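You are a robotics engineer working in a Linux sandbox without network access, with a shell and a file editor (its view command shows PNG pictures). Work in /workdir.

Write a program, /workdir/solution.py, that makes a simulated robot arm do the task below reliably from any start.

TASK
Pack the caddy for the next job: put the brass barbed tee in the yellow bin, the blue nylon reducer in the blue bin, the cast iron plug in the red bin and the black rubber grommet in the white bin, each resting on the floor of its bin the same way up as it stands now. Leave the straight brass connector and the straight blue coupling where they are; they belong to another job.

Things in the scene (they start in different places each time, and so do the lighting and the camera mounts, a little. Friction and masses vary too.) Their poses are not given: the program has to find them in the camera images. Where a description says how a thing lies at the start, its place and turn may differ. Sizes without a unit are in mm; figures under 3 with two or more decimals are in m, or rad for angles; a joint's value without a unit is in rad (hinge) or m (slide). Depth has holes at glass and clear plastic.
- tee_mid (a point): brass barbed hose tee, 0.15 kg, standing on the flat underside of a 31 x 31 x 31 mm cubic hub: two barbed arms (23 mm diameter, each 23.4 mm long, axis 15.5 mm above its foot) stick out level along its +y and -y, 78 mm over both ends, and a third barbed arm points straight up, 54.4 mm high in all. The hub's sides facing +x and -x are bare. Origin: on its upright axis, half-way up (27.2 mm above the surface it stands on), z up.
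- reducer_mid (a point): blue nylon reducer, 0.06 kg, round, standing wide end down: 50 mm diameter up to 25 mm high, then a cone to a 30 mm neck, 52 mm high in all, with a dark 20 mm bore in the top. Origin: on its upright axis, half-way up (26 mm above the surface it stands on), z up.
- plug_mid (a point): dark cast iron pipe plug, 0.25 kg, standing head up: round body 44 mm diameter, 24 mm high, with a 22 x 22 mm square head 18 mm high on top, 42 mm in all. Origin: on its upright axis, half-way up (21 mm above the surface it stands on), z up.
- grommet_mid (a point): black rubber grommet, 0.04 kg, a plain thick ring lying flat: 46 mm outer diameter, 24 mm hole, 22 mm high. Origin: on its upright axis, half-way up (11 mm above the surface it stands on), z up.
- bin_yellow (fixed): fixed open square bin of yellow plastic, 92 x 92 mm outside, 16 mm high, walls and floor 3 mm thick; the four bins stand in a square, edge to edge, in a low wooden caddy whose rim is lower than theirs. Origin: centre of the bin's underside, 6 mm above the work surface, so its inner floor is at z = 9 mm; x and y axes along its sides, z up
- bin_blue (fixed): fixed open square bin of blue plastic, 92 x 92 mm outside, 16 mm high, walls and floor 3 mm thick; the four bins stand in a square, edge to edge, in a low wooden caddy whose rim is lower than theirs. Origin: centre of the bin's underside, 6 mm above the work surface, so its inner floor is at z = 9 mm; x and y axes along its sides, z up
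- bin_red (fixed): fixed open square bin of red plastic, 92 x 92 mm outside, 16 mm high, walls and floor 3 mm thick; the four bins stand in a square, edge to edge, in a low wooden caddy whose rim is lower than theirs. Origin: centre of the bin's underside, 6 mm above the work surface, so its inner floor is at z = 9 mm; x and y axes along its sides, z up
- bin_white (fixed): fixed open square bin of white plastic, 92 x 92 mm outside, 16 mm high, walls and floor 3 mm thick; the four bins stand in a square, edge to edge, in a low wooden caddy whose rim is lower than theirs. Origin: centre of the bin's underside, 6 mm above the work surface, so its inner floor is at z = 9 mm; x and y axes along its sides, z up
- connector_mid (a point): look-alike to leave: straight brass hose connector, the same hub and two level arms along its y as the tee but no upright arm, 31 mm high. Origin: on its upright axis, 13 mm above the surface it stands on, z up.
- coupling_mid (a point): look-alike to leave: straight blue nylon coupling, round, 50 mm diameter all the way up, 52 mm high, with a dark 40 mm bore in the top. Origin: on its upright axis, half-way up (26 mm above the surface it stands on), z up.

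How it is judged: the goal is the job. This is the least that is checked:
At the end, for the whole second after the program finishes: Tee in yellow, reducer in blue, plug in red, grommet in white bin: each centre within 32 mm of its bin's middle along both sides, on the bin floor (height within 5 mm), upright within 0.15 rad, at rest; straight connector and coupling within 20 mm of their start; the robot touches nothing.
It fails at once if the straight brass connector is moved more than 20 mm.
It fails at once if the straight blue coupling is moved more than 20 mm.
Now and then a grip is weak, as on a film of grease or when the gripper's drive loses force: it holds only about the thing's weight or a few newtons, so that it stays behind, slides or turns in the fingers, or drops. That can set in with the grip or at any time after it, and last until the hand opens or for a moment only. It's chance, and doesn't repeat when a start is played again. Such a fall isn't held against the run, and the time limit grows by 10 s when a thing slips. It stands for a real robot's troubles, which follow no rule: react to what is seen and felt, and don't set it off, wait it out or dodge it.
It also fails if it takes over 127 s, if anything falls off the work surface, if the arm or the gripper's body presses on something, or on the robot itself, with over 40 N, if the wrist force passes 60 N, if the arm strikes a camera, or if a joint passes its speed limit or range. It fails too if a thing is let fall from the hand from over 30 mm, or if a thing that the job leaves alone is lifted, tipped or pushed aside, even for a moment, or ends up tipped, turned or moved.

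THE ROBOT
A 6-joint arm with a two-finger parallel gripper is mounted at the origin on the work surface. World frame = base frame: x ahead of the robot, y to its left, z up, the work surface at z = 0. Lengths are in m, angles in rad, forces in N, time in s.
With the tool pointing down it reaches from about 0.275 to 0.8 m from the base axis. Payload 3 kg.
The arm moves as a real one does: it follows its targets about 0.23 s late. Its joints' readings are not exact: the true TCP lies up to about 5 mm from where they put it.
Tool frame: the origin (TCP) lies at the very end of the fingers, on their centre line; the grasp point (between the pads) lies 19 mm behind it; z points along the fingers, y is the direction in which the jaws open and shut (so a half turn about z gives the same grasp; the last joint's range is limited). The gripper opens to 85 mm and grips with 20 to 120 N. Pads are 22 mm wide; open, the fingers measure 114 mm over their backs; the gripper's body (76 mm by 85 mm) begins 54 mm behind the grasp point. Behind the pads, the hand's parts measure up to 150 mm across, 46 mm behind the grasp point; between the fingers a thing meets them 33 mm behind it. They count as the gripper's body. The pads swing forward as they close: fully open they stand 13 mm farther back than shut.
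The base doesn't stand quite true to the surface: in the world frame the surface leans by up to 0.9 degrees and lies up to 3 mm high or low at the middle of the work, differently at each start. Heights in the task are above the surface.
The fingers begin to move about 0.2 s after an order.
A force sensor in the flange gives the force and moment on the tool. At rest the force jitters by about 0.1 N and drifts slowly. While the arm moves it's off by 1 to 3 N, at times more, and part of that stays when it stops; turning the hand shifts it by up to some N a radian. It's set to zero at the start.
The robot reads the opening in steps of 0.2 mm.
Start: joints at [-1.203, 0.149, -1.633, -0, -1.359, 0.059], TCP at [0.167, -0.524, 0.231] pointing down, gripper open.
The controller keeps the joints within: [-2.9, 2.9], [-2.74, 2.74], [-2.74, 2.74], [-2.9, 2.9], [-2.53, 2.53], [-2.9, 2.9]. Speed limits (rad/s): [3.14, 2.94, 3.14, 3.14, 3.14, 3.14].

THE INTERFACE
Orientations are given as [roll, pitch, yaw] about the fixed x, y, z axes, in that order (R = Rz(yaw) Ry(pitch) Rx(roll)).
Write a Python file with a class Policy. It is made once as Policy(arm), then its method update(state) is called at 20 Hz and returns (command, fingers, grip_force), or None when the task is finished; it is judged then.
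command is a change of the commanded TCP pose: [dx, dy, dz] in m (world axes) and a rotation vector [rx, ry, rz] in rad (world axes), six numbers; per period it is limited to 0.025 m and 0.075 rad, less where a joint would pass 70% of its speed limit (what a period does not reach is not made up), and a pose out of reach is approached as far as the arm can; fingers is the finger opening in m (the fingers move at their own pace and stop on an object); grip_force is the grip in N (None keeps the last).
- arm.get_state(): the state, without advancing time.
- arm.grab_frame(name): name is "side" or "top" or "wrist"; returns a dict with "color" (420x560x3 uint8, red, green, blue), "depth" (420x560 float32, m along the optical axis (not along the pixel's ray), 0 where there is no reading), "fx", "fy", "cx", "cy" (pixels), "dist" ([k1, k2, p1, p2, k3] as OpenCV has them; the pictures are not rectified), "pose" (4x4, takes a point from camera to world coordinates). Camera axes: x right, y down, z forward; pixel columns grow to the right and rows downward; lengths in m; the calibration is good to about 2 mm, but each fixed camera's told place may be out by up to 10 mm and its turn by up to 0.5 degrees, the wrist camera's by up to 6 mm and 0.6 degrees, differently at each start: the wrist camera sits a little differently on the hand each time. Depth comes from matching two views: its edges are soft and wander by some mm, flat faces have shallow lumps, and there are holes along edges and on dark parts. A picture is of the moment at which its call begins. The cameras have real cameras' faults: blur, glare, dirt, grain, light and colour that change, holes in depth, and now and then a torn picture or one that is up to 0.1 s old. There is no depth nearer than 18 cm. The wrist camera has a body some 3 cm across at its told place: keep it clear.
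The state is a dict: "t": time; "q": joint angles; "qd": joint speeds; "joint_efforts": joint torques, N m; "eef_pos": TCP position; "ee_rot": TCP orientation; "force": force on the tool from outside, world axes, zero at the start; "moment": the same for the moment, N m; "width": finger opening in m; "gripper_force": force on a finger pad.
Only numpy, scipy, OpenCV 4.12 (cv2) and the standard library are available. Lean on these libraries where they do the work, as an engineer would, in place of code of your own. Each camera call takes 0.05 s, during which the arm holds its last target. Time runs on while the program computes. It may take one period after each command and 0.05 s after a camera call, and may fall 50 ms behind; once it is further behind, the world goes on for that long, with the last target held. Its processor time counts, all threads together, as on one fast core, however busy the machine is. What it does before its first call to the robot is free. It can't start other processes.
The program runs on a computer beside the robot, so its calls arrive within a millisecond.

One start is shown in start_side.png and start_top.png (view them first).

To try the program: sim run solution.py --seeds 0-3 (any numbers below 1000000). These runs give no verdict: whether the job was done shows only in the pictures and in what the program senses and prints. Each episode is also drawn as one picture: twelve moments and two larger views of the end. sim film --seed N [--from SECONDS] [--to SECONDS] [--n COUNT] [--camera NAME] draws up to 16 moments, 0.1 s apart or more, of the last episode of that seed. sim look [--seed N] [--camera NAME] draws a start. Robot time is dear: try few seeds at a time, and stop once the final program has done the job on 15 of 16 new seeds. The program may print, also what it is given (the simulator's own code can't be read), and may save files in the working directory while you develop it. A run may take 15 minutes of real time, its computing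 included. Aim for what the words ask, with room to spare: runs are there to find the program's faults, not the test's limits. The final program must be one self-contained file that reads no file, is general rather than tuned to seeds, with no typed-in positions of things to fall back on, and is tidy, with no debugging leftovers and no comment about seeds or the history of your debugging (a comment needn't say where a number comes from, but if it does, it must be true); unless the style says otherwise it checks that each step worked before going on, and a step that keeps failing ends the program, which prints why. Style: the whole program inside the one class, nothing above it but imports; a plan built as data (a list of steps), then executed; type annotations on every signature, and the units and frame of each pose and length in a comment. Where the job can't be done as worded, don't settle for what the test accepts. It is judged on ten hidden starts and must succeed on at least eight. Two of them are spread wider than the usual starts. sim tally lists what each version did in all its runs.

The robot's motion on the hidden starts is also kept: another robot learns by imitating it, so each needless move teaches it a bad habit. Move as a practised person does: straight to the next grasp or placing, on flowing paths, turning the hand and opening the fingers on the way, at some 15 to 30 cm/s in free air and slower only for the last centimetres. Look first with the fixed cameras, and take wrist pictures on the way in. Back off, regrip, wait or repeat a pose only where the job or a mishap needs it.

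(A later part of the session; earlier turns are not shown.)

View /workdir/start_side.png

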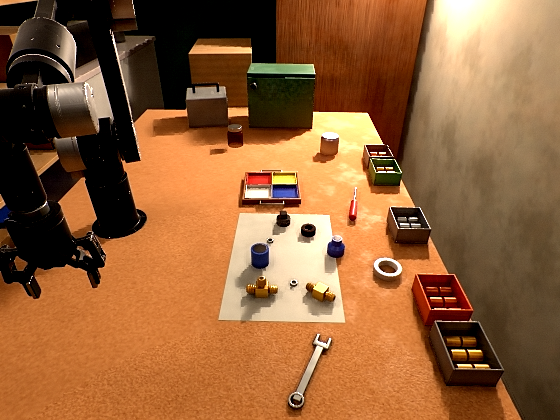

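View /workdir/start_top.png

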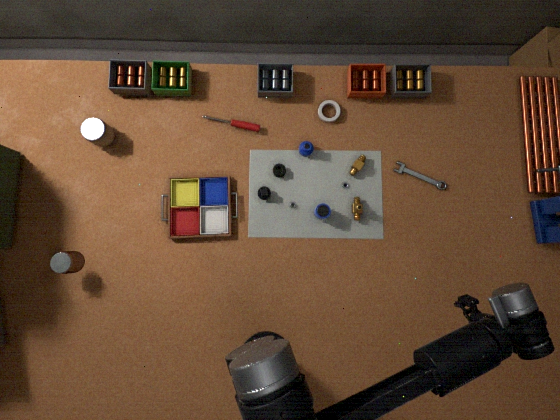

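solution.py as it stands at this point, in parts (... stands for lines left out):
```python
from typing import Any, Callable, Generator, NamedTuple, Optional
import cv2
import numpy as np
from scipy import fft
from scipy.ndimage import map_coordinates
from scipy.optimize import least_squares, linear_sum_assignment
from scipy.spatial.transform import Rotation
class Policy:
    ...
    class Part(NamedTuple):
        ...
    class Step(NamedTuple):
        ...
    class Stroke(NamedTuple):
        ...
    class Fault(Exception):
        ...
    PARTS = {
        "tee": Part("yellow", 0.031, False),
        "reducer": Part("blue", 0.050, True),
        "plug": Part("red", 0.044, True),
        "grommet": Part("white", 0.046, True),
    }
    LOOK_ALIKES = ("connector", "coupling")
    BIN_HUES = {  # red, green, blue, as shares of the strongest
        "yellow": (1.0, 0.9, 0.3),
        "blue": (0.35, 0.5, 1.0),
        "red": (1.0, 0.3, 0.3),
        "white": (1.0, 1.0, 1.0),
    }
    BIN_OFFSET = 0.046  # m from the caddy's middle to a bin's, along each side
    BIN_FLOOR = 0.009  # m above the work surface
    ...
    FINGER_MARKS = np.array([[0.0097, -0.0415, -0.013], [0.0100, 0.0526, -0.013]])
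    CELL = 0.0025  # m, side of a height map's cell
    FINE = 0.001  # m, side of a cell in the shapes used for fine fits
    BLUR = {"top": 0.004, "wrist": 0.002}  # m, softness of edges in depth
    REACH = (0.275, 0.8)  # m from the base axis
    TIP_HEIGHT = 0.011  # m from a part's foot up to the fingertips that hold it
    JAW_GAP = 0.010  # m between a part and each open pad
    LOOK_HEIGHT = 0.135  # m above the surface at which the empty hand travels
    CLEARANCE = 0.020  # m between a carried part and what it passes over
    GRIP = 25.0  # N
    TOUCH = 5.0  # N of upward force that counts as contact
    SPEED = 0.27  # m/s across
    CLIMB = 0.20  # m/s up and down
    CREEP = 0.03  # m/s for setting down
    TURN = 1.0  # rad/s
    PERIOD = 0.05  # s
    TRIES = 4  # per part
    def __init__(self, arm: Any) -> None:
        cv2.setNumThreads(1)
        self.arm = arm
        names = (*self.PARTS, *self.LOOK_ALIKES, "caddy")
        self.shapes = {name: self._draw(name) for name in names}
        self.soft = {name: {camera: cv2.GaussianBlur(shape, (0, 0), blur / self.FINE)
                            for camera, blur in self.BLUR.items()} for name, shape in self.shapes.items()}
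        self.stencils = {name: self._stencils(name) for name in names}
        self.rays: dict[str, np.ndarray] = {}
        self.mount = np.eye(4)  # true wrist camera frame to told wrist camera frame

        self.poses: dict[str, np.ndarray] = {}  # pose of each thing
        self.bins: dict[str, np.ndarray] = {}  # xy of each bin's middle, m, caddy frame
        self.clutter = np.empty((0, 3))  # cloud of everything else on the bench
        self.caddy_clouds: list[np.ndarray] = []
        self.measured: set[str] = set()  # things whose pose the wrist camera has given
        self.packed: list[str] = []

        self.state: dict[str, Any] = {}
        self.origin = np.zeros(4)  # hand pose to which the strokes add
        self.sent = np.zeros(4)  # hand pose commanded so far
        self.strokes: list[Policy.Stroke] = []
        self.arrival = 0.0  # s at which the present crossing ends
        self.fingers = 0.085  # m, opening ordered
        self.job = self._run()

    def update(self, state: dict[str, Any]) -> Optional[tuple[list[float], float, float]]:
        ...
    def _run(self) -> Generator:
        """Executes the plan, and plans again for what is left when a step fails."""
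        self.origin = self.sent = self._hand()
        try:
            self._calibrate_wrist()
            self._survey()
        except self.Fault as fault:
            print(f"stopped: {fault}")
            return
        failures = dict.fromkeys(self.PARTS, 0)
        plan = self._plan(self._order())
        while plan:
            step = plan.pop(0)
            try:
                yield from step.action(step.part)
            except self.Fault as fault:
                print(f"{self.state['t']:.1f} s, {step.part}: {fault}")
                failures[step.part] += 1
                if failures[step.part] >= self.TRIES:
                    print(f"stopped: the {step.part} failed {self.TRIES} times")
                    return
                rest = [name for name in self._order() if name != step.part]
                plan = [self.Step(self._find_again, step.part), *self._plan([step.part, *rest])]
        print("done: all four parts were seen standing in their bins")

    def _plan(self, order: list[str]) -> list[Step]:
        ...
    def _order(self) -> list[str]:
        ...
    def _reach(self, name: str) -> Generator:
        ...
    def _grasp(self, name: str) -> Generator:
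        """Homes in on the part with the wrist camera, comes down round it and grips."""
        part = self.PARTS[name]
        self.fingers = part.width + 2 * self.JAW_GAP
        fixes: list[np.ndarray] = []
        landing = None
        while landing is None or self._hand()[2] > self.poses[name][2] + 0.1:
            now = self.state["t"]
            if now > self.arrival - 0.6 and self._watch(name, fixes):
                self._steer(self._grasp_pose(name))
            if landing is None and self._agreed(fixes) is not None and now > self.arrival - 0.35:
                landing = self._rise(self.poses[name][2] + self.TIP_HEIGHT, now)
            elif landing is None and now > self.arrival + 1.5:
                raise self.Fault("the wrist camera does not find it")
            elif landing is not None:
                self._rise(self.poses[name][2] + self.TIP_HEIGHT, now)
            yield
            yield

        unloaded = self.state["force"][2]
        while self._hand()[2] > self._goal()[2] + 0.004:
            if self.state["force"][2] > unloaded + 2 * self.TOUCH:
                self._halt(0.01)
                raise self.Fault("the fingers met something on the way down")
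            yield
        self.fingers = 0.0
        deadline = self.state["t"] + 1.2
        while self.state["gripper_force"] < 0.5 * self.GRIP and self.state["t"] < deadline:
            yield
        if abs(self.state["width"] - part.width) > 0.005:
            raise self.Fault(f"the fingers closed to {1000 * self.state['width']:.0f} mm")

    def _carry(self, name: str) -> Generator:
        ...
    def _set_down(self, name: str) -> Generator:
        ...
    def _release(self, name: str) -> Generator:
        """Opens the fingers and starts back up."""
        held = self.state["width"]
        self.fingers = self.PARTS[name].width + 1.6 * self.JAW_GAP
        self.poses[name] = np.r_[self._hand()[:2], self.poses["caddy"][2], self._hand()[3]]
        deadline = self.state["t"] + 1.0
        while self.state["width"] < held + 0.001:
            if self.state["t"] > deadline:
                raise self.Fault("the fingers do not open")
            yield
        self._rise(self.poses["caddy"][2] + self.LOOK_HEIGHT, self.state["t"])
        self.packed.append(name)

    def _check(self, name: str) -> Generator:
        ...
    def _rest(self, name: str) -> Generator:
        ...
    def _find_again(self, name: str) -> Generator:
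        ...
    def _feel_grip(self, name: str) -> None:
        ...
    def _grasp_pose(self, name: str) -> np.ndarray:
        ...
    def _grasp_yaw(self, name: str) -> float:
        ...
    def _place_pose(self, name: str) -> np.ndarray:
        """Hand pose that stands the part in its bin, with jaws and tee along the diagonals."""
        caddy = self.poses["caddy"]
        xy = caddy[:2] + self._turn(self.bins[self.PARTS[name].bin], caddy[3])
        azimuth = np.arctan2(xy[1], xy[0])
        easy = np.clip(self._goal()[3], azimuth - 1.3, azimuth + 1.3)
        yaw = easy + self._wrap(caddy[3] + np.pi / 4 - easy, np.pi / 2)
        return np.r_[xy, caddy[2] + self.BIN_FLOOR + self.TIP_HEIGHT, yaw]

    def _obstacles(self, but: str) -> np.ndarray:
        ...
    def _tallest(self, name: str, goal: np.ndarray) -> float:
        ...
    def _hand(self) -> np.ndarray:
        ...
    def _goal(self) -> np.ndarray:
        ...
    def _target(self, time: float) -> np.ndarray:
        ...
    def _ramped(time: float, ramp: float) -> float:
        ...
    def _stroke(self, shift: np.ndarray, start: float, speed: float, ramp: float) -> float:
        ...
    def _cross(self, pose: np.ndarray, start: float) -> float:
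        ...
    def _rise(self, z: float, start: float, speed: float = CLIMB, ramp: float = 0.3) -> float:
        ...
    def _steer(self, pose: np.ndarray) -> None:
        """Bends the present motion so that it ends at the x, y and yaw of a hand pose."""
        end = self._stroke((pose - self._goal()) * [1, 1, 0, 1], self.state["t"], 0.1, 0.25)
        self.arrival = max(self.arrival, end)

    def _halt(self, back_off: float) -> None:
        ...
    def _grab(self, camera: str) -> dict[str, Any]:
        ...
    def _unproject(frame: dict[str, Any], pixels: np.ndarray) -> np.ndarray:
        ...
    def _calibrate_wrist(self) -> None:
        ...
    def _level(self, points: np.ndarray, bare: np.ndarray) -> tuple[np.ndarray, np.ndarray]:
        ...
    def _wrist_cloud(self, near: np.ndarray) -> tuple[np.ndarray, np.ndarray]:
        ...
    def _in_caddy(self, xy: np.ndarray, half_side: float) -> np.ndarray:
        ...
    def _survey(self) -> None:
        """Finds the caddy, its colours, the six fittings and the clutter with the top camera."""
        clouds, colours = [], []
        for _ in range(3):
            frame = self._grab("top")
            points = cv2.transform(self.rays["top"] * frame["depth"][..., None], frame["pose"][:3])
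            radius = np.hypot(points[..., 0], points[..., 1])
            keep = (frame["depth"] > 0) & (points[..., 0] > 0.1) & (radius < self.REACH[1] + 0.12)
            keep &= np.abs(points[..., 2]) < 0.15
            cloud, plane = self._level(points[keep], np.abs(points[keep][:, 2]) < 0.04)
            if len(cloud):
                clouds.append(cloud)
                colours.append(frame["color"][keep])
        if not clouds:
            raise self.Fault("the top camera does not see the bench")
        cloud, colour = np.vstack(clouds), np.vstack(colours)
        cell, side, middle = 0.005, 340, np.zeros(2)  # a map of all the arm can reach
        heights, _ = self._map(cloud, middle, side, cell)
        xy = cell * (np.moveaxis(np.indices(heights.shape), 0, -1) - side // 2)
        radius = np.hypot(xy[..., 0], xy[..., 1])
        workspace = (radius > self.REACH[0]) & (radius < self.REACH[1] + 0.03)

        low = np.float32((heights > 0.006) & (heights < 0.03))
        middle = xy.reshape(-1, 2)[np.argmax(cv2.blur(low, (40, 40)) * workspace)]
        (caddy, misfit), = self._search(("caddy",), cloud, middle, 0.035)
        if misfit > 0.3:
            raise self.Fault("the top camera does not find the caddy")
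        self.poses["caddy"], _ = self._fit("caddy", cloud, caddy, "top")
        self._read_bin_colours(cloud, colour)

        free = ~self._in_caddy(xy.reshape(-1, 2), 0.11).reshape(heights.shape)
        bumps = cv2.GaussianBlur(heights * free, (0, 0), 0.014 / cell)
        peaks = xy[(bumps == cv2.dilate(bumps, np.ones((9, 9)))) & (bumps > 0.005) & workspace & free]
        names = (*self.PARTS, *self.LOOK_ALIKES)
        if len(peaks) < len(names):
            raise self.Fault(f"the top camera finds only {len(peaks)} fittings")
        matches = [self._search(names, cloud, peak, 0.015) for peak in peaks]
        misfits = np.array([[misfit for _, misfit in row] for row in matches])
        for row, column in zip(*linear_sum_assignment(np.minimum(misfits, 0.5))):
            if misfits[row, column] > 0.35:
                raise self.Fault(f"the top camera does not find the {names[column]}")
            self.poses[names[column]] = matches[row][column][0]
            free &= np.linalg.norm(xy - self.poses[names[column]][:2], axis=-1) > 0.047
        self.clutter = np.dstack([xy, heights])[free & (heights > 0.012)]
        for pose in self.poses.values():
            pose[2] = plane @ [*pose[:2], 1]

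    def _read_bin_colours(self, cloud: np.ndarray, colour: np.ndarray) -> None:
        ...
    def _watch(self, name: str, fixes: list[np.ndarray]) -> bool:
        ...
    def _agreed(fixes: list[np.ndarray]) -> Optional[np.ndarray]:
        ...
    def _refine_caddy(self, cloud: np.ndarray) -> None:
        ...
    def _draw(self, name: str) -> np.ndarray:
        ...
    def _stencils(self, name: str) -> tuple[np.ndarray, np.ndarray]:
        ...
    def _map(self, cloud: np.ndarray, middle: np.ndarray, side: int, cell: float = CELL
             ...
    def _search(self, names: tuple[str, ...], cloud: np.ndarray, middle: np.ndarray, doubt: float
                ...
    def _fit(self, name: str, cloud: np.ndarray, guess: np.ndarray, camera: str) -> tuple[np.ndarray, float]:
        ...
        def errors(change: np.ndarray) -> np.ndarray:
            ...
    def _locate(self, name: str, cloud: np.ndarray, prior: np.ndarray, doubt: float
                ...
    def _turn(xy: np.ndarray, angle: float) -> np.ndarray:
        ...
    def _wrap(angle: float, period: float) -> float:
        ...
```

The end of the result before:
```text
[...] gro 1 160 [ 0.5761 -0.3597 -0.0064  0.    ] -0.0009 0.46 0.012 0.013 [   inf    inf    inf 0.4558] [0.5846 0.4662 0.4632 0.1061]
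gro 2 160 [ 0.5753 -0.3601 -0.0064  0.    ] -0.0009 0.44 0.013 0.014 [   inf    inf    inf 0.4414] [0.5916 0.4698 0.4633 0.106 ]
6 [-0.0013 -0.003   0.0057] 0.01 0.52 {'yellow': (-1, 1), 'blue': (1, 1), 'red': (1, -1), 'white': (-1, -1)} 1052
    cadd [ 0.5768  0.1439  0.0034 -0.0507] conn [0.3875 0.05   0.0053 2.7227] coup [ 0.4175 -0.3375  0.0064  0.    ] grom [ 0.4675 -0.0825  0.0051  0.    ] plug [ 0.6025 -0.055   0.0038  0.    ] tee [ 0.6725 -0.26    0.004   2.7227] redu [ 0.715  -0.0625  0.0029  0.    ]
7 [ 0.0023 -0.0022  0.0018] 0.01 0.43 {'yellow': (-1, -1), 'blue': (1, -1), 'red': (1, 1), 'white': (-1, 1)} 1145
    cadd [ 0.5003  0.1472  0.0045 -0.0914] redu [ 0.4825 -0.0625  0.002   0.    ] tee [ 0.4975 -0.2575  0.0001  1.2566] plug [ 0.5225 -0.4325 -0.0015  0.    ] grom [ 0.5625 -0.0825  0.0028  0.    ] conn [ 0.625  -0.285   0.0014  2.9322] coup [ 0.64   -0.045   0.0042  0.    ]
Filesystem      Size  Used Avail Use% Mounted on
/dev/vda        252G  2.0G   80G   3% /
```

```bash
cd /workdir; cat > e1.py <<'E'
exec(open('ed.py').read())
rep("        failures = dict","        yield  # the clock has run on during the survey\n        failures = dict")
open('solution.py','w').write(s)
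E
python3 e1.py; time sim run dev.py --seeds 0; cat runs/000/notes.txt
```

```text
seed 0: ran (36.98 s, 0.28 s of it while the program computed)
  peaks (forces smoothed over 0.04 s; joint_speed as a share of its limit): {'wrist_N': 31.28, 'joint_speed': 0.21}
  printed:
    done: all four parts were seen standing in their bins
    /workdir/runs/000
seed 0 drawn, picture: /workdir/pics/film_11_0.png
1 run
0.47 _reach reducer hand [ 0.1671 -0.5237  0.2308 -1.262 ] w 0.0854
0.47 _grasp reducer hand [ 0.1671 -0.5237  0.2308 -1.262 ] w 0.0854
   2.42 loc reducer [ 0.6432 -0.3279  0.0046  0.    ] 0.83 hand [ 0.5271 -0.3754  0.1653 -1.0414]
   2.57 loc reducer [ 0.6429 -0.3281  0.0046  0.    ] 0.80 hand [ 0.5621 -0.3619  0.1588 -1.0206]
   2.72 loc reducer [ 0.6431 -0.3286  0.0042  0.    ] 0.72 hand [ 0.596  -0.3479  0.1527 -0.9997]
   2.87 loc reducer [ 0.6429 -0.3287  0.0039  0.    ] 0.72 hand [ 0.6227 -0.3365  0.1467 -0.9826]
   3.02 loc reducer [ 0.6435 -0.3291  0.0035  0.    ] 0.72 hand [ 0.6359 -0.3303  0.1375 -0.9741]
   3.17 loc reducer [ 0.6431 -0.329   0.0031  0.    ] 0.72 hand [ 0.6418 -0.3295  0.1176 -0.9722]
4.27 _carry reducer hand [ 0.6434 -0.3295  0.0151 -0.9718] w 0.0485
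   6.82 loc caddy [ 0.5551  0.2411  0.01   -0.2003] inf hand [ 0.6162  0.1533  0.106  -0.9825]
   6.97 loc caddy [ 0.5486  0.2391  0.01   -0.1806] 0.50 hand [ 0.6137  0.1903  0.1059 -0.9835]
   7.12 loc caddy [ 0.5485  0.2383  0.01   -0.1829] 0.46 hand [ 0.6117  0.2272  0.1061 -0.9837]
7.22 _set_down reducer hand [ 0.6104  0.248   0.1059 -0.9828] w 0.0483
8.27 _release reducer hand [ 0.6025  0.2754  0.0309 -0.968 ] w 0.0483
8.52 _reach grommet hand [ 0.6023  0.2754  0.0302 -0.968 ] w 0.0541
8.82 _check reducer hand [ 0.6017  0.2751  0.0303 -0.9674] w 0.0659
   9.27 loc reducer [ 0.6026  0.2757  0.0065 -0.    ] 0.76 hand [ 0.5958  0.2707  0.1088 -0.9557]
9.32 _grasp grommet hand [ 0.5925  0.2663  0.1185 -0.9536] w 0.0659
   9.67 loc grommet [0.4629 0.0843 0.0085 0.    ] 0.67 hand [ 0.5445  0.1994  0.1457 -0.9384]
   9.82 loc grommet [0.4627 0.085  0.0085 0.    ] 0.61 hand [ 0.5237  0.1688  0.1476 -0.9316]
   9.97 loc grommet [0.4624 0.085  0.0031 0.    ] 0.55 hand [ 0.5019  0.1373  0.1481 -0.9251]
   10.12 loc grommet [0.4619 0.0855 0.0034 0.    ] 0.50 hand [ 0.4826  0.1112  0.1487 -0.9211]
   10.27 loc grommet [0.4619 0.0859 0.0039 0.    ] 0.50 hand [ 0.4706  0.0964  0.1484 -0.9197]
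   10.42 loc grommet [0.4618 0.086  0.0044 0.    ] 0.48 hand [ 0.4653  0.0891  0.1461 -0.9223]
   10.57 loc grommet [0.4618 0.086  0.0047 0.    ] 0.52 hand [ 0.4634  0.0864  0.1447 -0.9242]
   10.72 loc grommet [0.4618 0.0861 0.0049 0.    ] 0.51 hand [ 0.4625  0.0857  0.1443 -0.9251]
   10.87 loc grommet [0.462  0.0861 0.005  0.    ] 0.53 hand [ 0.4622  0.0856  0.1442 -0.9251]
   11.02 loc grommet [0.4618 0.086  0.005  0.    ] 0.55 hand [ 0.462   0.0856  0.1441 -0.9251]
   11.17 loc grommet [0.4617 0.086  0.005  0.    ] 0.55 hand [ 0.462   0.0855  0.1441 -0.9251]
   11.32 loc grommet [0.4618 0.086  0.005  0.    ] 0.55 hand [ 0.462   0.0855  0.1441 -0.9251]
   11.47 loc grommet [0.4618 0.086  0.005  0.    ] 0.54 hand [ 0.462   0.0855  0.1441 -0.9251]
   11.62 loc grommet [0.4619 0.0859 0.005  0.    ] 0.52 hand [ 0.462   0.0855  0.1441 -0.9251]
   11.77 loc grommet [0.462  0.0862 0.005  0.    ] 0.52 hand [ 0.462   0.0856  0.1441 -0.9258]
   11.92 loc grommet [0.4618 0.0861 0.0051 0.    ] 0.54 hand [ 0.462   0.0855  0.1441 -0.9258]
   12.07 loc grommet [0.462  0.086  0.0051 0.    ] 0.54 hand [ 0.462   0.0856  0.1441 -0.9258]
   12.22 loc grommet [0.4619 0.086  0.005  0.    ] 0.52 hand [ 0.462   0.0855  0.1441 -0.9264]
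   12.37 loc grommet [0.4617 0.0861 0.005  0.    ] 0.53 hand [ 0.462   0.0856  0.1441 -0.9264]
   12.52 loc grommet [0.4619 0.086  0.0051 0.    ] 0.53 hand [ 0.462   0.0855  0.1441 -0.9264]
   12.67 loc grommet [0.4619 0.0861 0.0051 0.    ] 0.54 hand [ 0.462   0.0855  0.1441 -0.9264]
   12.82 loc grommet [0.4617 0.0861 0.005  0.    ] 0.53 hand [ 0.462   0.0855  0.1441 -0.9264]
   12.97 loc grommet [0.4619 0.086  0.005  0.    ] 0.54 hand [ 0.462   0.0855  0.1441 -0.9264]
   13.12 loc grommet [0.4617 0.0861 0.0051 0.    ] 0.51 hand [ 0.462   0.0855  0.1441 -0.9264]
   13.27 loc grommet [0.4618 0.086  0.0051 0.    ] 0.53 hand [ 0.462   0.0855  0.1441 -0.9264]
   13.42 loc grommet [0.4618 0.086  0.005  0.    ] 0.51 hand [ 0.462   0.0855  0.1441 -0.9264]
   13.57 loc grommet [0.4618 0.0861 0.005  0.    ] 0.56 hand [ 0.462   0.0855  0.1441 -0.9264]
   13.72 loc grommet [0.4617 0.086  0.005  0.    ] 0.52 hand [ 0.462   0.0855  0.1441 -0.9264]
   13.87 loc grommet [0.4619 0.0863 0.005  0.    ] 0.52 hand [ 0.462   0.0855  0.1441 -0.9264]
   14.02 loc grommet [0.4617 0.0859 0.0051 0.    ] 0.52 hand [ 0.462   0.0855  0.1441 -0.9264]
   14.17 loc grommet [0.4621 0.0859 0.005  0.    ] 0.53 hand [ 0.462   0.0856  0.1441 -0.9264]
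   14.32 loc grommet [0.4619 0.0859 0.0051 0.    ] 0.53 hand [ 0.462   0.0856  0.1441 -0.9264]
   14.47 loc grommet [0.4619 0.0862 0.0051 0.    ] 0.52 hand [ 0.462   0.0855  0.1441 -0.9264]
   14.62 loc grommet [0.4618 0.0862 0.0051 0.    ] 0.54 hand [ 0.462   0.0855  0.1441 -0.9264]
   14.77 loc grommet [0.4618 0.086  0.005  0.    ] 0.52 hand [ 0.462   0.0855  0.1441 -0.9264]
   14.92 loc grommet [0.4618 0.086  0.005  0.    ] 0.54 hand [ 0.462   0.0856  0.1441 -0.9264]
   15.07 loc grommet [0.4618 0.0861 0.005  0.    ] 0.54 hand [ 0.462   0.0855  0.1441 -0.9264]
   15.22 loc grommet [0.4619 0.0862 0.005  0.    ] 0.54 hand [ 0.462   0.0855  0.1441 -0.9264]
   15.37 loc grommet [0.4618 0.086  0.0051 0.    ] 0.50 hand [ 0.462   0.0855  0.1441 -0.9264]
   15.52 loc grommet [0.4619 0.086  0.0051 0.    ] 0.56 hand [ 0.462   0.0855  0.1441 -0.9264]
   15.67 loc grommet [0.4616 0.0863 0.0051 0.    ] 0.52 hand [ 0.462   0.0855  0.1441 -0.9264]
   15.82 loc grommet [0.4617 0.0861 0.0051 0.    ] 0.51 hand [ 0.462   0.0856  0.1441 -0.9264]
   15.97 loc grommet [0.4616 0.0859 0.005  0.    ] 0.54 hand [ 0.462   0.0855  0.1441 -0.9264]
   16.12 loc grommet [0.4618 0.086  0.0051 0.    ] 0.52 hand [ 0.4614  0.0854  0.1435 -0.9264]
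   16.27 loc grommet [0.4619 0.086  0.0051 0.    ] 0.54 hand [ 0.4613  0.0854  0.1435 -0.9264]
   16.42 loc grommet [0.4617 0.0861 0.005  0.    ] 0.53 hand [ 0.4613  0.0854  0.1435 -0.9264]
   16.57 loc grommet [0.4618 0.086  0.005  0.    ] 0.52 hand [ 0.4616  0.0854  0.1435 -0.9264]
   16.72 loc grommet [0.4617 0.0862 0.005  0.    ] 0.54 hand [ 0.4634  0.086   0.1408 -0.9262]
   16.87 loc grommet [0.4616 0.0857 0.005  0.    ] 0.56 hand [ 0.4636  0.0866  0.122  -0.9251]
17.97 _carry grommet hand [ 0.4619  0.0863  0.0171 -0.9248] w 0.0443
18.67 _set_down grommet hand [ 0.4751  0.1237  0.0593 -0.9405] w 0.0439
19.87 _release grommet hand [ 0.4968  0.2039  0.0277 -0.9651] w 0.0439
20.12 _reach plug hand [ 0.4968  0.2039  0.0277 -0.9652] w 0.0498
20.42 _check grommet hand [ 0.4959  0.2035  0.0285 -0.9652] w 0.0619
   20.92 loc grommet [0.4976 0.2036 0.0065 0.    ] 0.74 hand [ 0.508   0.1942  0.1106 -0.955 ]
20.97 _grasp plug hand [ 0.5138  0.1887  0.1189 -0.9551] w 0.0619
   21.62 loc plug [ 0.7171 -0.0325  0.007   0.    ] 0.64 hand [ 0.6292  0.069   0.1489 -0.9507]
   21.77 loc plug [ 0.7168 -0.0336  0.007   0.    ] 0.50 hand [ 0.6547  0.0417  0.1491 -0.9493]
   21.92 loc plug [ 0.7165 -0.034   0.0049  0.    ] 0.44 hand [ 0.6811  0.014   0.1497 -0.9482]
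   22.07 loc plug [ 0.716  -0.0344  0.0049  0.    ] 0.51 hand [ 0.7024 -0.0091  0.1488 -0.9489]
   22.22 loc plug [ 0.7157 -0.0346  0.0049  0.    ] 0.59 hand [ 0.7122 -0.0218  0.1419 -0.9484]
   22.37 loc plug [ 0.7153 -0.0347  0.0049  0.    ] 0.60 hand [ 0.7165 -0.0289  0.1215 -0.9502]
23.47 _carry plug hand [ 0.7161 -0.0348  0.0172 -0.9528] w 0.0428
25.27 _set_down plug hand [ 0.5695  0.2053  0.1033 -0.9675] w 0.0426
26.42 _release plug hand [ 0.5125  0.2945  0.0285 -0.9645] w 0.0426
26.67 _reach tee hand [ 0.5125  0.2945  0.0283 -0.9646] w 0.0485
26.97 _check plug hand [ 0.5121  0.2942  0.0286 -0.9646] w 0.0600
   27.47 loc plug [0.5126 0.2949 0.0065 0.    ] 0.73 hand [ 0.5094  0.2808  0.1134 -0.9765]
27.52 _grasp tee hand [ 0.5095  0.2734  0.1225 -0.9839] w 0.0600
   28.97 loc tee [ 0.4459 -0.2378  0.0054  1.6625] 0.63 hand [ 0.4618 -0.1066  0.1444 -1.3407]
   29.12 loc tee [ 0.4453 -0.2374  0.0054  1.6632] 0.46 hand [ 0.4569 -0.1433  0.1447 -1.3757]
   29.27 loc tee [ 0.4449 -0.2373  0.0018  1.6526] 0.44 hand [ 0.4531 -0.1798  0.1449 -1.4111]
   29.42 loc tee [ 0.4446 -0.2369  0.0019  1.6598] 0.49 hand [ 0.4498 -0.2089  0.1447 -1.4425]
   29.57 loc tee [ 0.4441 -0.2369  0.0023  1.6576] 0.52 hand [ 0.4471 -0.2262  0.1432 -1.4646]
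   29.72 loc tee [ 0.4439 -0.2366  0.0025  1.6565] 0.57 hand [ 0.4472 -0.2342  0.1367 -1.4764]
   29.87 loc tee [ 0.4435 -0.2372  0.0027  1.6707] 0.57 hand [ 0.4495 -0.238   0.1194 -1.4811]
30.92 _carry tee hand [ 0.4442 -0.2373  0.0148 -1.48  ] w 0.0305
32.82 _set_down tee hand [ 0.5587  0.098   0.0646 -1.074 ] w 0.0305
34.12 _release tee hand [ 0.5872  0.1883  0.0275 -0.9665] w 0.0305
34.37 _check tee hand [ 0.5873  0.1884  0.027  -0.9663] w 0.0365
   35.17 loc tee [ 0.587   0.1887  0.0065 -0.921 ] 0.77 hand [ 0.5865  0.1881  0.1087 -0.9662]

real	3m6.515s
user	0m0.083s
sys	0m0.017s
```

View /workdir/pics/film_11_0.png

```bash
cd /workdir; cat > tr.py <<'E'
import pickle,sys,numpy as np
np.set_printoptions(precision=1,suppress=True,linewidth=170,floatmode='fixed')
log=pickle.load(open(f'runs/{int(sys.argv[1]):03d}/log.pkl','rb'))[0]
for s,c,w,ph in log:
    if float(sys.argv[2])<=s['t']<=float(sys.argv[3]): print(f"{s['t']:.2f} {ph:18s}",s['eef_pos']*1000,c[:3]*1000,f"w{s['width']*1000:.1f}/{w*1000:.0f} g{s['gripper_force']:.1f}",s['force'],s['moment']*100)
E
python3 tr.py 0 3.2 4.9; echo; python3 tr.py 0 7.2 9; echo;python3 tr.py 0 25.8 26.9;echo;  python3 tr.py 0 33.5 34.6
```

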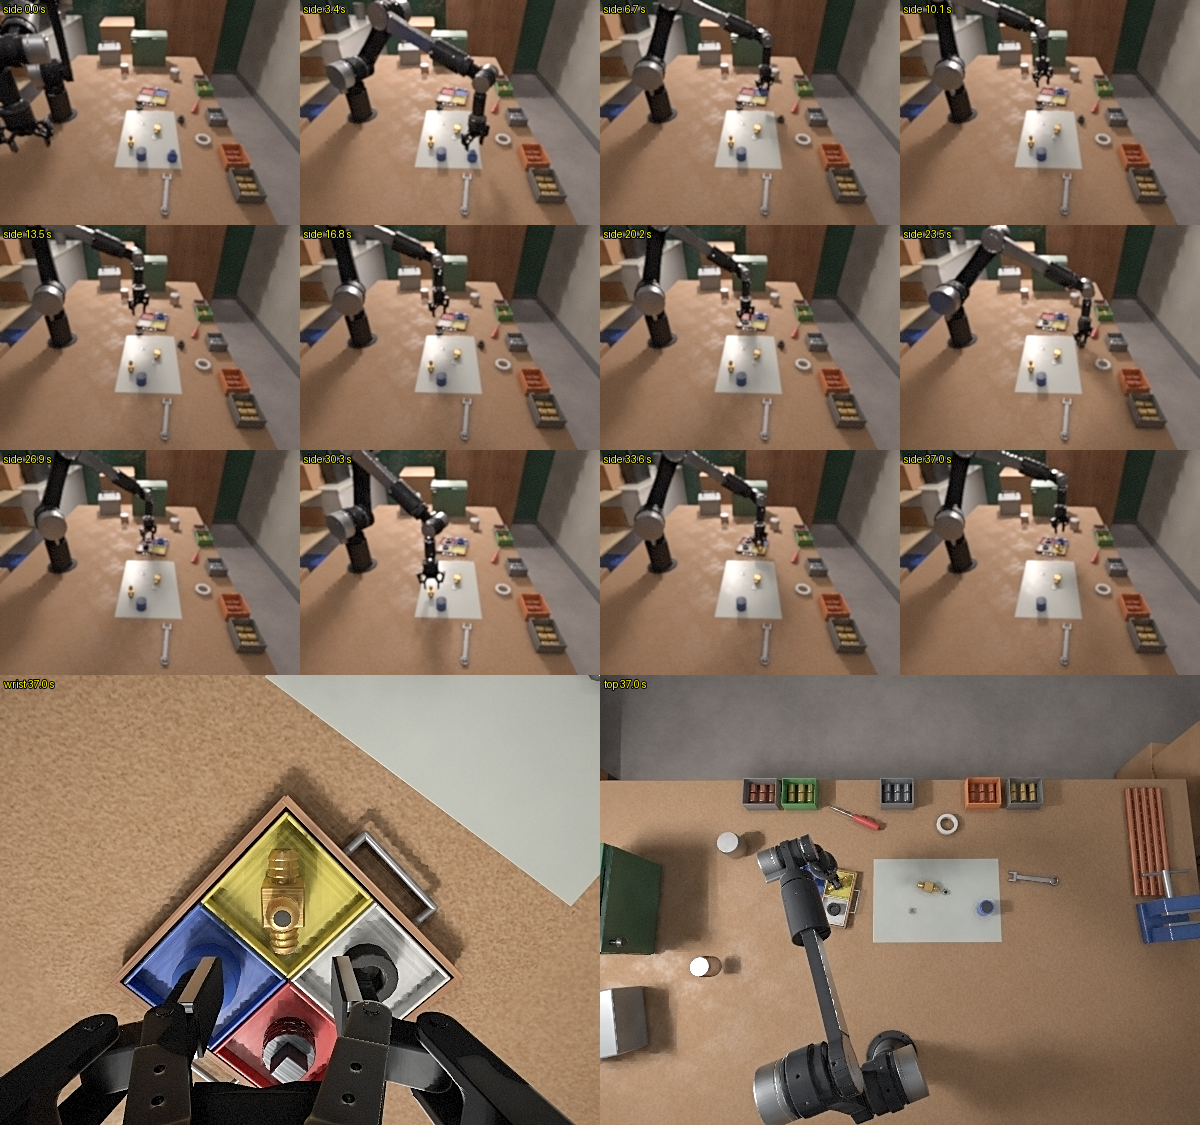

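```text
3.22 _grasp reducer     [ 644.3 -330.3  109.9] [ 643.2 -328.8   48.7] w70.0/70 g0.0 [-1.6 -0.4  1.1] [1.3 2.4 1.3]
3.27 _grasp reducer     [ 645.0 -330.5  101.0] [ 643.2 -328.9   38.7] w70.0/70 g0.0 [-1.7  0.2  1.3] [0.3 5.2 1.2]
3.32 _grasp reducer     [ 644.9 -330.3   90.8] [ 643.2 -328.9   29.4] w70.0/70 g0.0 [-1.8 -0.6  0.4] [3.0 8.9 1.0]
3.37 _grasp reducer     [ 644.8 -330.2   79.9] [ 643.2 -329.0   22.0] w70.0/70 g0.0 [-2.3 -1.0 -0.1] [ 0.7  7.4 -0.3]
3.42 _grasp reducer     [ 644.8 -330.2   69.0] [ 643.2 -329.0   17.0] w70.0/70 g0.0 [-2.6 -0.0 -0.1] [ 0.8  7.0 -0.2]
3.47 _grasp reducer     [ 644.8 -330.2   58.4] [ 643.2 -329.0   14.6] w70.0/70 g0.0 [-2.7  0.9 -0.2] [2.6 9.1 0.8]
3.52 _grasp reducer     [ 644.7 -330.2   48.5] [ 643.2 -329.0   13.9] w70.0/70 g0.0 [-2.0  0.5 -1.0] [1.3 7.7 1.1]
3.57 _grasp reducer     [ 644.4 -330.1   39.5] [ 643.2 -329.0   13.9] w70.0/70 g0.0 [-2.2 -0.7 -0.4] [-0.2  8.0  0.6]
3.62 _grasp reducer     [ 644.0 -329.8   31.8] [ 643.2 -329.0   13.9] w70.0/70 g0.0 [-2.4 -0.4 -1.5] [-0.8  6.9  0.4]
3.67 _grasp reducer     [ 643.6 -329.7   26.0] [ 643.2 -329.0   13.9] w70.0/70 g0.0 [-2.4  0.4 -0.7] [3.6 8.3 3.4]
3.72 _grasp reducer     [ 643.3 -329.5   21.9] [ 643.2 -329.0   13.9] w70.0/70 g0.0 [-2.3  0.3 -1.2] [1.1 8.5 0.5]
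3.77 _grasp reducer     [ 643.2 -329.5   19.4] [ 643.2 -329.0   13.9] w70.0/70 g0.0 [-2.1 -0.0 -0.3] [0.5 7.0 1.2]
3.82 _grasp reducer     [ 643.3 -329.5   17.9] [ 643.2 -329.0   13.9] w70.0/70 g0.0 [-1.4  0.1 -0.0] [-0.8  6.4  0.0]
3.87 _grasp reducer     [ 643.4 -329.6   17.0] [ 643.2 -329.0   13.9] w70.0/0 g0.0 [-2.3 -0.1 -0.3] [0.9 8.6 0.5]
3.92 _grasp reducer     [ 643.5 -329.6   16.5] [ 643.2 -329.0   13.9] w70.0/0 g0.0 [-2.2  0.4 -0.5] [2.4 7.6 0.7]
3.97 _grasp reducer     [ 643.6 -329.7   16.1] [ 643.2 -329.0   13.9] w70.0/0 g0.0 [-2.5  0.2 -0.2] [-0.0  9.2  1.4]
4.02 _grasp reducer     [ 643.5 -329.6   15.8] [ 643.2 -329.0   13.9] w70.0/0 g0.0 [-2.8  0.8  0.0] [2.2 8.2 2.1]
4.07 _grasp reducer     [ 643.5 -329.6   15.5] [ 643.2 -329.0   13.9] w70.0/0 g0.0 [-2.4  0.9  0.6] [3.1 8.6 1.7]
4.12 _grasp reducer     [ 643.4 -329.6   15.3] [ 643.2 -329.0   13.9] w64.2/0 g0.0 [-2.1  0.2 -0.1] [2.9 6.1 0.9]
4.17 _grasp reducer     [ 643.3 -329.5   15.0] [ 643.2 -329.0   13.9] w57.0/0 g0.0 [-2.5  0.5 -0.1] [2.2 5.3 1.7]
4.22 _grasp reducer     [ 643.3 -329.5   14.9] [ 643.2 -329.0   13.9] w49.6/0 g0.2 [-0.9  1.1  0.2] [ 9.2 -4.1  2.5]
4.27 _carry reducer     [ 643.4 -329.5   15.1] [ 643.2 -329.0   14.1] w48.5/0 g26.4 [-2.6 -2.1  9.5] [-40.9  21.7   0.1]
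4.32 _carry reducer     [ 643.4 -329.5   15.1] [ 643.2 -329.0   15.6] w48.5/0 g26.6 [-3.0 -2.9 11.0] [-61.0  31.2   0.2]
4.37 _carry reducer     [ 643.4 -329.5   15.1] [ 643.2 -329.0   19.3] w48.5/0 g26.6 [-3.0 -3.1 10.8] [-61.9  30.2   1.0]
4.42 _carry reducer     [ 643.4 -329.3   14.9] [ 643.2 -329.0   25.6] w48.5/0 g26.7 [-2.3 -0.4  2.2] [-16.2   6.4   1.6]
4.47 _carry reducer     [ 643.4 -329.4   14.9] [ 643.2 -329.0   34.1] w48.5/0 g26.5 [-2.0  0.1 -1.0] [-0.8  6.4  0.9]
4.52 _carry reducer     [ 643.4 -329.4   14.9] [ 643.2 -328.9   43.9] w49.2/0 g8.8 [-1.9  0.1 -0.4] [2.0 4.3 0.4]
4.57 _carry reducer     [ 643.3 -329.3   14.9] [ 643.2 -328.7   53.9] w49.2/0 g6.2 [-1.0 -0.1 -0.3] [-0.0 -2.8  0.5]
4.62 _carry reducer     [ 642.2 -328.8   15.7] [ 643.1 -327.5   63.9] w49.2/0 g6.0 [-2.3 -0.3 -1.8] [-0.5  4.5  1.5]
4.67 _carry reducer     [ 640.2 -327.9   19.1] [ 642.9 -324.9   73.8] w48.3/0 g29.8 [-2.2 -0.2 -3.1] [2.6 8.2 2.4]
4.72 _carry reducer     [ 638.6 -327.1   25.1] [ 642.7 -320.4   83.3] w48.3/0 g29.8 [-2.9 -0.2 -2.3] [-0.7 10.1  1.1]
4.77 _carry reducer     [ 638.5 -326.5   33.8] [ 642.3 -313.9   91.0] w48.3/0 g29.8 [-3.5 -0.6 -2.0] [ 1.0 10.0  0.7]
4.82 _carry reducer     [ 639.7 -326.0   44.5] [ 641.9 -305.4   96.3] w48.3/0 g29.8 [-1.9 -0.3 -2.0] [-2.5  7.1  0.7]
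4.87 _carry reducer     [ 641.1 -324.9   55.8] [ 641.3 -294.9   99.1] w48.3/0 g29.8 [-2.1 -0.8 -0.8] [-2.2  7.2  0.3]

7.22 _set_down reducer  [610.4 248.0 105.9] [606.2 276.4  99.8] w48.3/0 g29.8 [-2.4  1.1 -0.9] [6.7 8.5 1.4]
7.27 _set_down reducer  [610.0 256.1 105.3] [604.1 276.0  98.3] w48.3/0 g29.8 [-2.6  1.5 -0.6] [7.5 6.4 1.5]
7.32 _set_down reducer  [609.5 262.5 104.3] [602.6 275.7  94.5] w48.3/0 g29.8 [-1.7  0.7 -0.8] [ 4.9  6.2 -0.4]
7.37 _set_down reducer  [608.6 267.1 103.1] [602.1 275.6  88.3] w48.3/0 g29.8 [-1.7  1.1 -0.7] [7.7 5.3 1.0]
7.42 _set_down reducer  [607.2 270.1 101.7] [602.1 275.6  79.8] w48.3/0 g29.8 [-3.2  0.1 -1.5] [ 0.9 11.6 -0.1]
7.47 _set_down reducer  [606.1 272.1 100.9] [602.1 275.6  70.0] w48.3/0 g29.8 [-1.8  0.1 -1.2] [ 3.8  6.6 -0.6]
7.52 _set_down reducer  [605.6 273.5 100.0] [602.1 275.6  60.3] w48.3/0 g29.8 [-1.7  0.5  0.0] [4.1 6.6 0.1]
7.57 _set_down reducer  [605.9 274.8  97.3] [602.1 275.6  51.8] w48.3/0 g29.8 [-1.8  0.6  0.3] [2.6 6.6 0.1]
7.62 _set_down reducer  [606.1 275.6  91.8] [602.1 275.6  45.1] w48.3/0 g29.8 [-1.6  0.6  0.1] [3.4 4.6 0.5]
7.67 _set_down reducer  [605.5 275.8  84.1] [602.1 275.6  40.5] w48.3/0 g29.8 [-2.4  1.0 -1.1] [4.9 5.0 2.0]
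7.72 _set_down reducer  [604.4 275.5  75.2] [602.1 275.6  37.6] w48.3/0 g29.8 [-1.8  0.7 -1.0] [ 1.1  6.0 -0.1]
7.77 _set_down reducer  [603.5 275.2  66.3] [602.1 275.6  35.9] w48.3/0 g29.8 [-2.2  0.6 -1.2] [2.6 5.8 0.5]
7.82 _set_down reducer  [602.8 275.0  58.2] [602.1 275.6  34.4] w48.3/0 g29.8 [-2.0  0.2 -1.3] [-2.2  7.9  1.4]
7.87 _set_down reducer  [602.3 274.9  51.6] [602.1 275.6  32.9] w48.3/0 g29.8 [-2.0  0.4 -1.0] [2.7 7.1 1.3]
7.92 _set_down reducer  [602.1 274.8  46.4] [602.1 275.6  31.4] w48.3/0 g29.8 [-2.2  1.6 -1.2] [2.5 6.5 1.0]
7.97 _set_down reducer  [602.0 274.9  42.6] [602.1 275.6  29.9] w48.3/0 g29.8 [-2.5 -0.1 -1.0] [1.9 7.2 0.4]
8.02 _set_down reducer  [602.1 275.0  39.7] [602.1 275.6  28.4] w48.3/0 g29.8 [-2.1 -0.0 -0.7] [2.4 6.7 1.0]
8.07 _set_down reducer  [602.2 275.2  37.5] [602.1 275.6  27.1] w48.3/0 g29.8 [-2.3  0.6 -0.8] [2.6 7.8 1.0]
8.12 _set_down reducer  [602.4 275.3  35.7] [602.1 275.6  26.2] w48.3/0 g29.8 [-2.3  0.4 -0.6] [2.2 6.8 0.3]
8.17 _set_down reducer  [602.4 275.4  33.9] [602.1 275.6  25.8] w48.3/0 g29.8 [-2.5  0.2 -0.7] [1.8 5.9 1.2]
8.22 _set_down reducer  [602.4 275.4  32.2] [602.1 275.6  25.8] w48.3/0 g29.8 [-2.7  0.3 -0.4] [1.3 7.2 1.0]
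8.27 _release reducer   [602.5 275.4  30.9] [602.1 275.6  30.9] w48.3/66 g31.4 [-5.2 -3.5 15.7] [-54.9  42.6   0.4]
8.32 _release reducer   [602.5 275.4  30.7] [602.1 275.6  30.9] w48.3/66 g32.7 [-8.6 -4.9 30.8] [-74.5  99.2   3.0]
8.37 _release reducer   [602.5 275.4  30.7] [602.1 275.6  30.9] w48.3/66 g32.7 [-8.5 -5.6 30.5] [-82.7  96.0   0.9]
8.42 _release reducer   [602.5 275.4  30.7] [602.1 275.6  30.9] w48.3/66 g32.7 [-8.4 -5.5 30.7] [-83.6  94.9   0.9]
8.47 _release reducer   [602.5 275.4  30.7] [602.1 275.6  30.9] w48.3/66 g32.7 [-8.7 -5.6 30.9] [-81.9  94.7   1.4]
8.52 _reach grommet     [602.3 275.4  30.2] [602.1 275.6  31.1] w54.1/66 g0.0 [-2.1  0.5  1.0] [3.2 4.2 0.2]
8.57 _reach grommet     [602.3 275.4  30.1] [602.1 275.6  32.6] w61.3/66 g0.0 [-2.0  0.6  0.2] [3.3 7.0 0.5]
8.62 _reach grommet     [602.3 275.4  30.1] [602.1 275.6  36.3] w65.7/66 g0.0 [-2.6 -0.4 -0.2] [-0.0  9.3 -0.5]
8.67 _reach grommet     [602.3 275.4  30.1] [602.1 275.6  42.6] w65.9/66 g0.0 [-2.6 -0.2 -0.5] [1.2 9.7 0.0]
8.72 _reach grommet     [602.3 275.4  30.1] [602.1 275.6  51.1] w65.9/66 g0.0 [-2.4  0.0 -0.1] [ 1.6  8.4 -0.5]
8.77 _reach grommet     [602.3 275.4  30.1] [602.1 275.6  60.9] w65.9/66 g0.0 [-2.3  0.2 -0.3] [1.6 8.5 0.1]
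8.82 _check reducer     [601.7 275.1  30.3] [602.1 275.5  70.9] w65.9/66 g0.0 [-2.5  0.9 -1.7] [4.8 5.7 1.9]
8.87 _check reducer     [600.2 274.3  32.4] [601.6 274.9  80.9] w65.9/66 g0.0 [-2.4  0.5 -2.0] [3.3 5.8 0.9]
8.92 _check reducer     [598.4 273.4  36.8] [600.5 273.3  90.9] w65.9/66 g0.0 [-2.7 -0.1 -0.9] [1.1 8.6 0.9]
8.97 _check reducer     [597.6 273.0  43.7] [598.3 270.2 100.9] w65.9/66 g0.0 [-2.9 -1.0 -0.9] [-1.2  8.6  1.0]

25.82 _set_down plug     [517.8 290.9  69.3] [512.3 294.8  35.7] w42.6/0 g25.9 [-2.8  0.4 -3.3] [6.5 9.1 1.0]
25.87 _set_down plug     [515.8 291.9  60.3] [512.3 294.8  34.2] w42.6/0 g25.9 [-2.1  0.4 -3.5] [5.2 7.7 0.5]
25.92 _set_down plug     [514.4 292.4  52.9] [512.3 294.8  32.7] w42.6/0 g25.9 [-2.0  0.7 -3.9] [4.5 7.4 1.6]
25.97 _set_down plug     [513.4 292.8  47.1] [512.3 294.8  31.2] w42.6/0 g25.9 [-2.7  0.1 -2.9] [1.7 8.7 0.6]
26.02 _set_down plug     [513.0 293.2  43.0] [512.3 294.8  29.7] w42.6/0 g25.9 [-2.4  0.6 -3.2] [4.8 6.7 0.7]
26.07 _set_down plug     [512.9 293.6  39.9] [512.3 294.8  28.2] w42.6/0 g25.9 [-2.3  0.0 -2.6] [3.5 7.8 0.5]
26.12 _set_down plug     [512.8 293.9  37.6] [512.3 294.8  26.9] w42.6/0 g25.9 [-2.1 -0.2 -2.9] [ 2.2  5.5 -0.6]
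26.17 _set_down plug     [512.9 294.1  35.6] [512.3 294.8  26.1] w42.6/0 g25.9 [-2.4  0.2 -3.3] [2.8 6.6 1.3]
26.22 _set_down plug     [512.8 294.3  33.8] [512.3 294.8  25.8] w42.6/0 g25.9 [-2.8  0.3 -3.8] [ 1.8  7.6 -0.6]
26.27 _set_down plug     [512.8 294.4  32.1] [512.3 294.8  25.8] w42.6/0 g25.9 [-2.4  0.1 -3.5] [2.4 7.0 1.5]
26.32 _set_down plug     [512.7 294.5  30.6] [512.3 294.8  25.8] w42.6/0 g25.9 [-2.5 -0.1 -3.2] [3.3 8.1 0.8]
26.37 _set_down plug     [512.6 294.5  29.3] [512.3 294.8  25.8] w42.6/0 g25.9 [-2.4 -0.4 -3.1] [ 1.9  7.6 -0.2]
26.42 _release plug      [512.5 294.5  28.5] [512.3 294.8  28.5] w42.6/60 g27.2 [-5.9 -2.3 12.2] [-36.0  69.5   0.5]
26.47 _release plug      [512.5 294.5  28.4] [512.3 294.8  28.5] w42.6/60 g27.7 [-5.6 -2.6 18.8] [-44.3  67.7  -0.1]
26.52 _release plug      [512.5 294.5  28.4] [512.3 294.8  28.5] w42.6/60 g27.7 [-6.2 -2.4 18.7] [-42.5  68.4   0.1]
26.57 _release plug      [512.5 294.5  28.4] [512.3 294.8  28.5] w42.6/60 g27.7 [-6.1 -2.7 18.9] [-43.0  67.6  -0.2]
26.62 _release plug      [512.5 294.5  28.4] [512.3 294.8  28.5] w42.6/60 g27.7 [-5.9 -2.6 18.5] [-42.7  67.5  -0.7]
26.67 _reach tee         [512.5 294.5  28.3] [512.3 294.8  28.7] w48.5/60 g0.0 [-1.7  0.7  1.1] [3.9 3.7 1.0]
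26.72 _reach tee         [512.5 294.5  28.3] [512.3 294.8  30.2] w56.0/60 g0.0 [-2.0  0.2  0.4] [2.2 6.6 0.3]
26.77 _reach tee         [512.5 294.5  28.3] [512.3 294.8  34.0] w59.8/60 g0.0 [-1.9 -0.2 -0.1] [0.3 6.7 0.7]
26.82 _reach tee         [512.5 294.5  28.3] [512.3 294.8  40.2] w60.0/60 g0.0 [-1.9 -0.2  0.2] [0.8 7.2 0.3]
26.87 _reach tee         [512.4 294.5  28.2] [512.3 294.8  48.7] w60.0/60 g0.0 [-2.5 -0.3 -0.1] [-0.3  7.7  0.6]

33.52 _set_down tee      [585.2 186.4  38.1] [586.3 188.3  28.8] w30.5/0 g25.2 [-2.5  0.4 -1.6] [3.8 8.3 1.2]
33.57 _set_down tee      [585.6 186.8  36.6] [586.3 188.3  27.4] w30.5/0 g25.2 [-1.9  0.2 -1.3] [1.3 8.0 0.6]
33.62 _set_down tee      [585.8 187.1  35.1] [586.3 188.3  26.3] w30.5/0 g25.2 [-1.9  0.5 -1.6] [2.7 6.5 1.6]
33.67 _set_down tee      [586.1 187.4  33.6] [586.3 188.3  25.9] w30.5/0 g25.2 [-1.8 -0.2 -0.8] [2.2 7.2 0.9]
33.72 _set_down tee      [586.3 187.6  32.1] [586.3 188.3  25.8] w30.5/0 g25.2 [-1.7  0.5 -1.3] [ 3.6  6.6 -0.7]
33.77 _set_down tee      [586.5 187.8  30.8] [586.3 188.3  25.8] w30.5/0 g25.2 [-1.7  0.3 -1.3] [ 3.3  6.7 -0.3]
33.82 _set_down tee      [586.7 187.9  29.6] [586.3 188.3  25.8] w30.5/0 g25.2 [-1.6  0.2 -0.7] [3.0 6.0 2.2]
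33.87 _set_down tee      [586.8 188.0  28.7] [586.3 188.3  25.8] w30.5/0 g25.2 [-2.5  0.1 -0.5] [1.9 6.9 1.1]
33.92 _set_down tee      [586.9 188.1  28.1] [586.3 188.3  25.8] w30.5/0 g25.5 [-2.8 -0.8  1.9] [-5.0 13.2  0.6]
33.97 _set_down tee      [586.9 188.1  27.8] [586.3 188.3  25.8] w30.5/0 g25.9 [-3.6 -0.9  2.9] [-7.8 17.9 -0.5]
34.02 _set_down tee      [587.0 188.2  27.7] [586.3 188.3  25.8] w30.5/0 g26.0 [-3.7 -0.6  3.2] [-9.3 24.2  0.7]
34.07 _set_down tee      [587.1 188.2  27.6] [586.3 188.3  25.8] w30.5/0 g26.1 [-3.6 -0.7  2.7] [-8.9 22.1 -0.0]
34.12 _release tee       [587.2 188.3  27.5] [586.3 188.3  25.8] w30.5/47 g26.2 [-3.2 -0.6  3.3] [-8.9 22.2  0.7]
34.17 _release tee       [587.2 188.3  27.4] [586.3 188.3  25.8] w30.5/47 g26.3 [-3.4 -0.8  2.9] [-9.7 22.1 -0.0]
34.22 _release tee       [587.2 188.3  27.3] [586.3 188.3  25.8] w30.5/47 g26.4 [-3.5 -0.7  3.1] [-11.4  22.7   0.5]
34.27 _release tee       [587.2 188.3  27.2] [586.3 188.3  25.8] w30.5/47 g26.5 [-2.9 -0.6  3.3] [-11.3  22.4   1.5]
34.32 _release tee       [587.2 188.3  27.1] [586.3 188.3  25.8] w30.5/47 g26.5 [-3.1 -0.8  2.7] [-11.3  21.4   0.1]
34.37 _check tee         [587.3 188.4  27.0] [586.3 188.3  26.0] w36.5/47 g0.0 [-1.6 -0.4  0.8] [ 0.4  4.7 -0.3]
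34.42 _check tee         [587.3 188.5  26.9] [586.3 188.3  27.5] w43.7/47 g0.0 [-2.2 -0.3  0.4] [0.8 5.9 0.0]
34.47 _check tee         [587.3 188.4  26.9] [586.3 188.3  31.2] w46.9/47 g0.0 [-1.8 -0.2 -0.0] [0.8 6.1 0.1]
34.52 _check tee         [587.3 188.4  26.8] [586.3 188.3  37.5] w47.1/47 g0.0 [-1.8 -0.3  0.3] [0.2 6.0 0.4]
34.57 _check tee         [587.3 188.5  26.8] [586.3 188.3  46.0] w47.1/47 g0.0 [-2.0 -0.4  0.5] [0.9 7.1 0.6]
```

```bash
cd /workdir; cat > e1.py <<'E'
exec(open('ed.py').read())
rep('''        end = self._stroke((pose - self._goal()) * [1, 1, 0, 1], self.state["t"], 0.1, 0.25)
        self.arrival = max(self.arrival, end)
''','''        shift = (pose - self._goal()) * [1, 1, 0, 1]
        end = self._stroke(shift, self.state["t"], 0.1, 0.25)
        if np.linalg.norm(shift[:2]) > 0.004:
            self.arrival = max(self.arrival, end)
''')
rep("self._goal()[2] + 0.004:","self._goal()[2] + 0.010:")
rep('''            raise self.Fault(f"the fingers closed to {1000 * self.state['width']:.0f} mm")
''','''            raise self.Fault(f"the fingers closed to {1000 * self.state['width']:.0f} mm")
        self.hold = self._hand()[2] - self.poses[name][2]
''')
rep("        self.job = ","        self.hold = self.TIP_HEIGHT  # m from the held part's foot up to the TCP\n        self.job = ")
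rep("return np.r_[xy, caddy[2] + self.BIN_FLOOR + self.TIP_HEIGHT, yaw]","return np.r_[xy, caddy[2] + self.slope @ (xy - caddy[:2]) + self.BIN_FLOOR + self.hold, yaw]")
rep("        self.clutter = np.empty","        self.slope = np.zeros(2)  # rise of the work surface along world x and y, m per m\n        self.clutter = np.empty")
rep("        for pose in self.poses.values():","        self.slope = plane[:2]\n        for pose in self.poses.values():")
rep('''        deadline = self.state["t"] + 1.0
        while self.state["width"] < held + 0.001:
            if self.state["t"] > deadline:
                raise self.Fault("the fingers do not open")
            yield
        self._rise(self.poses["caddy"][2] + self.LOOK_HEIGHT, self.state["t"])
''','''        self._rise(self.poses["caddy"][2] + self.LOOK_HEIGHT, self.state["t"] + 0.1)
        deadline = self.state["t"] + 0.4
        while self.state["width"] < held + 0.001:
            if self.state["t"] > deadline:
                raise self.Fault("the fingers do not open")
            yield
''')
open('solution.py','w').write(s)
E
python3 e1.py; time sim run dev.py --seeds 1-6
```

```text
seed 1: ran (33.34 s, 0.09 s of it while the program computed)
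  peaks (forces smoothed over 0.04 s; joint_speed as a share of its limit): {'wrist_N': 20.82, 'joint_speed': 0.33}
  printed:
    16.6 s, plug: it slipped from the fingers
    done: all four parts were seen standing in their bins
    /workdir/runs/004
seed 2: ran (29.81 s, 0.26 s of it while the program computed)
  peaks (forces smoothed over 0.04 s; joint_speed as a share of its limit): {'wrist_N': 20.5, 'joint_speed': 0.3}
  printed:
    done: all four parts were seen standing in their bins
    /workdir/runs/002
seed 3: ran (30.17 s, 0.27 s of it while the program computed)
  peaks (forces smoothed over 0.04 s; joint_speed as a share of its limit): {'wrist_N': 18.23, 'joint_speed': 0.45}
  printed:
    done: all four parts were seen standing in their bins
    /workdir/runs/001
seed 4: ran (29.45 s, 0.15 s of it while the program computed)
  peaks (forces smoothed over 0.04 s; joint_speed as a share of its limit): {'wrist_N': 20.96, 'joint_speed': 0.19}
  printed:
    done: all four parts were seen standing in their bins
    /workdir/runs/003
seed 5: ran (30.56 s, 0.06 s of it while the program computed)
  peaks (forces smoothed over 0.04 s; joint_speed as a share of its limit): {'wrist_N': 19.07, 'joint_speed': 0.35}
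  printed:
    done: all four parts were seen standing in their bins
    /workdir/runs/006
seed 6: ran (27.08 s, 0.23 s of it while the program computed)
  peaks (forces smoothed over 0.04 s; joint_speed as a share of its limit): {'wrist_N': 19.03, 'joint_speed': 0.23}
  printed:
    done: all four parts were seen standing in their bins
    /workdir/runs/005
seed 1 drawn, picture: /workdir/pics/film_17_1.png
seed 2 drawn, picture: /workdir/pics/film_17_2.png
seed 3 drawn, picture: /workdir/pics/film_17_3.png
seed 4 drawn, picture: /workdir/pics/film_17_4.png
seed 5 drawn, picture: /workdir/pics/film_17_5.png
seed 6 drawn, picture: /workdir/pics/film_17_6.png
6 run

real	4m11.582s
user	0m0.069s
sys	0m0.020s
```

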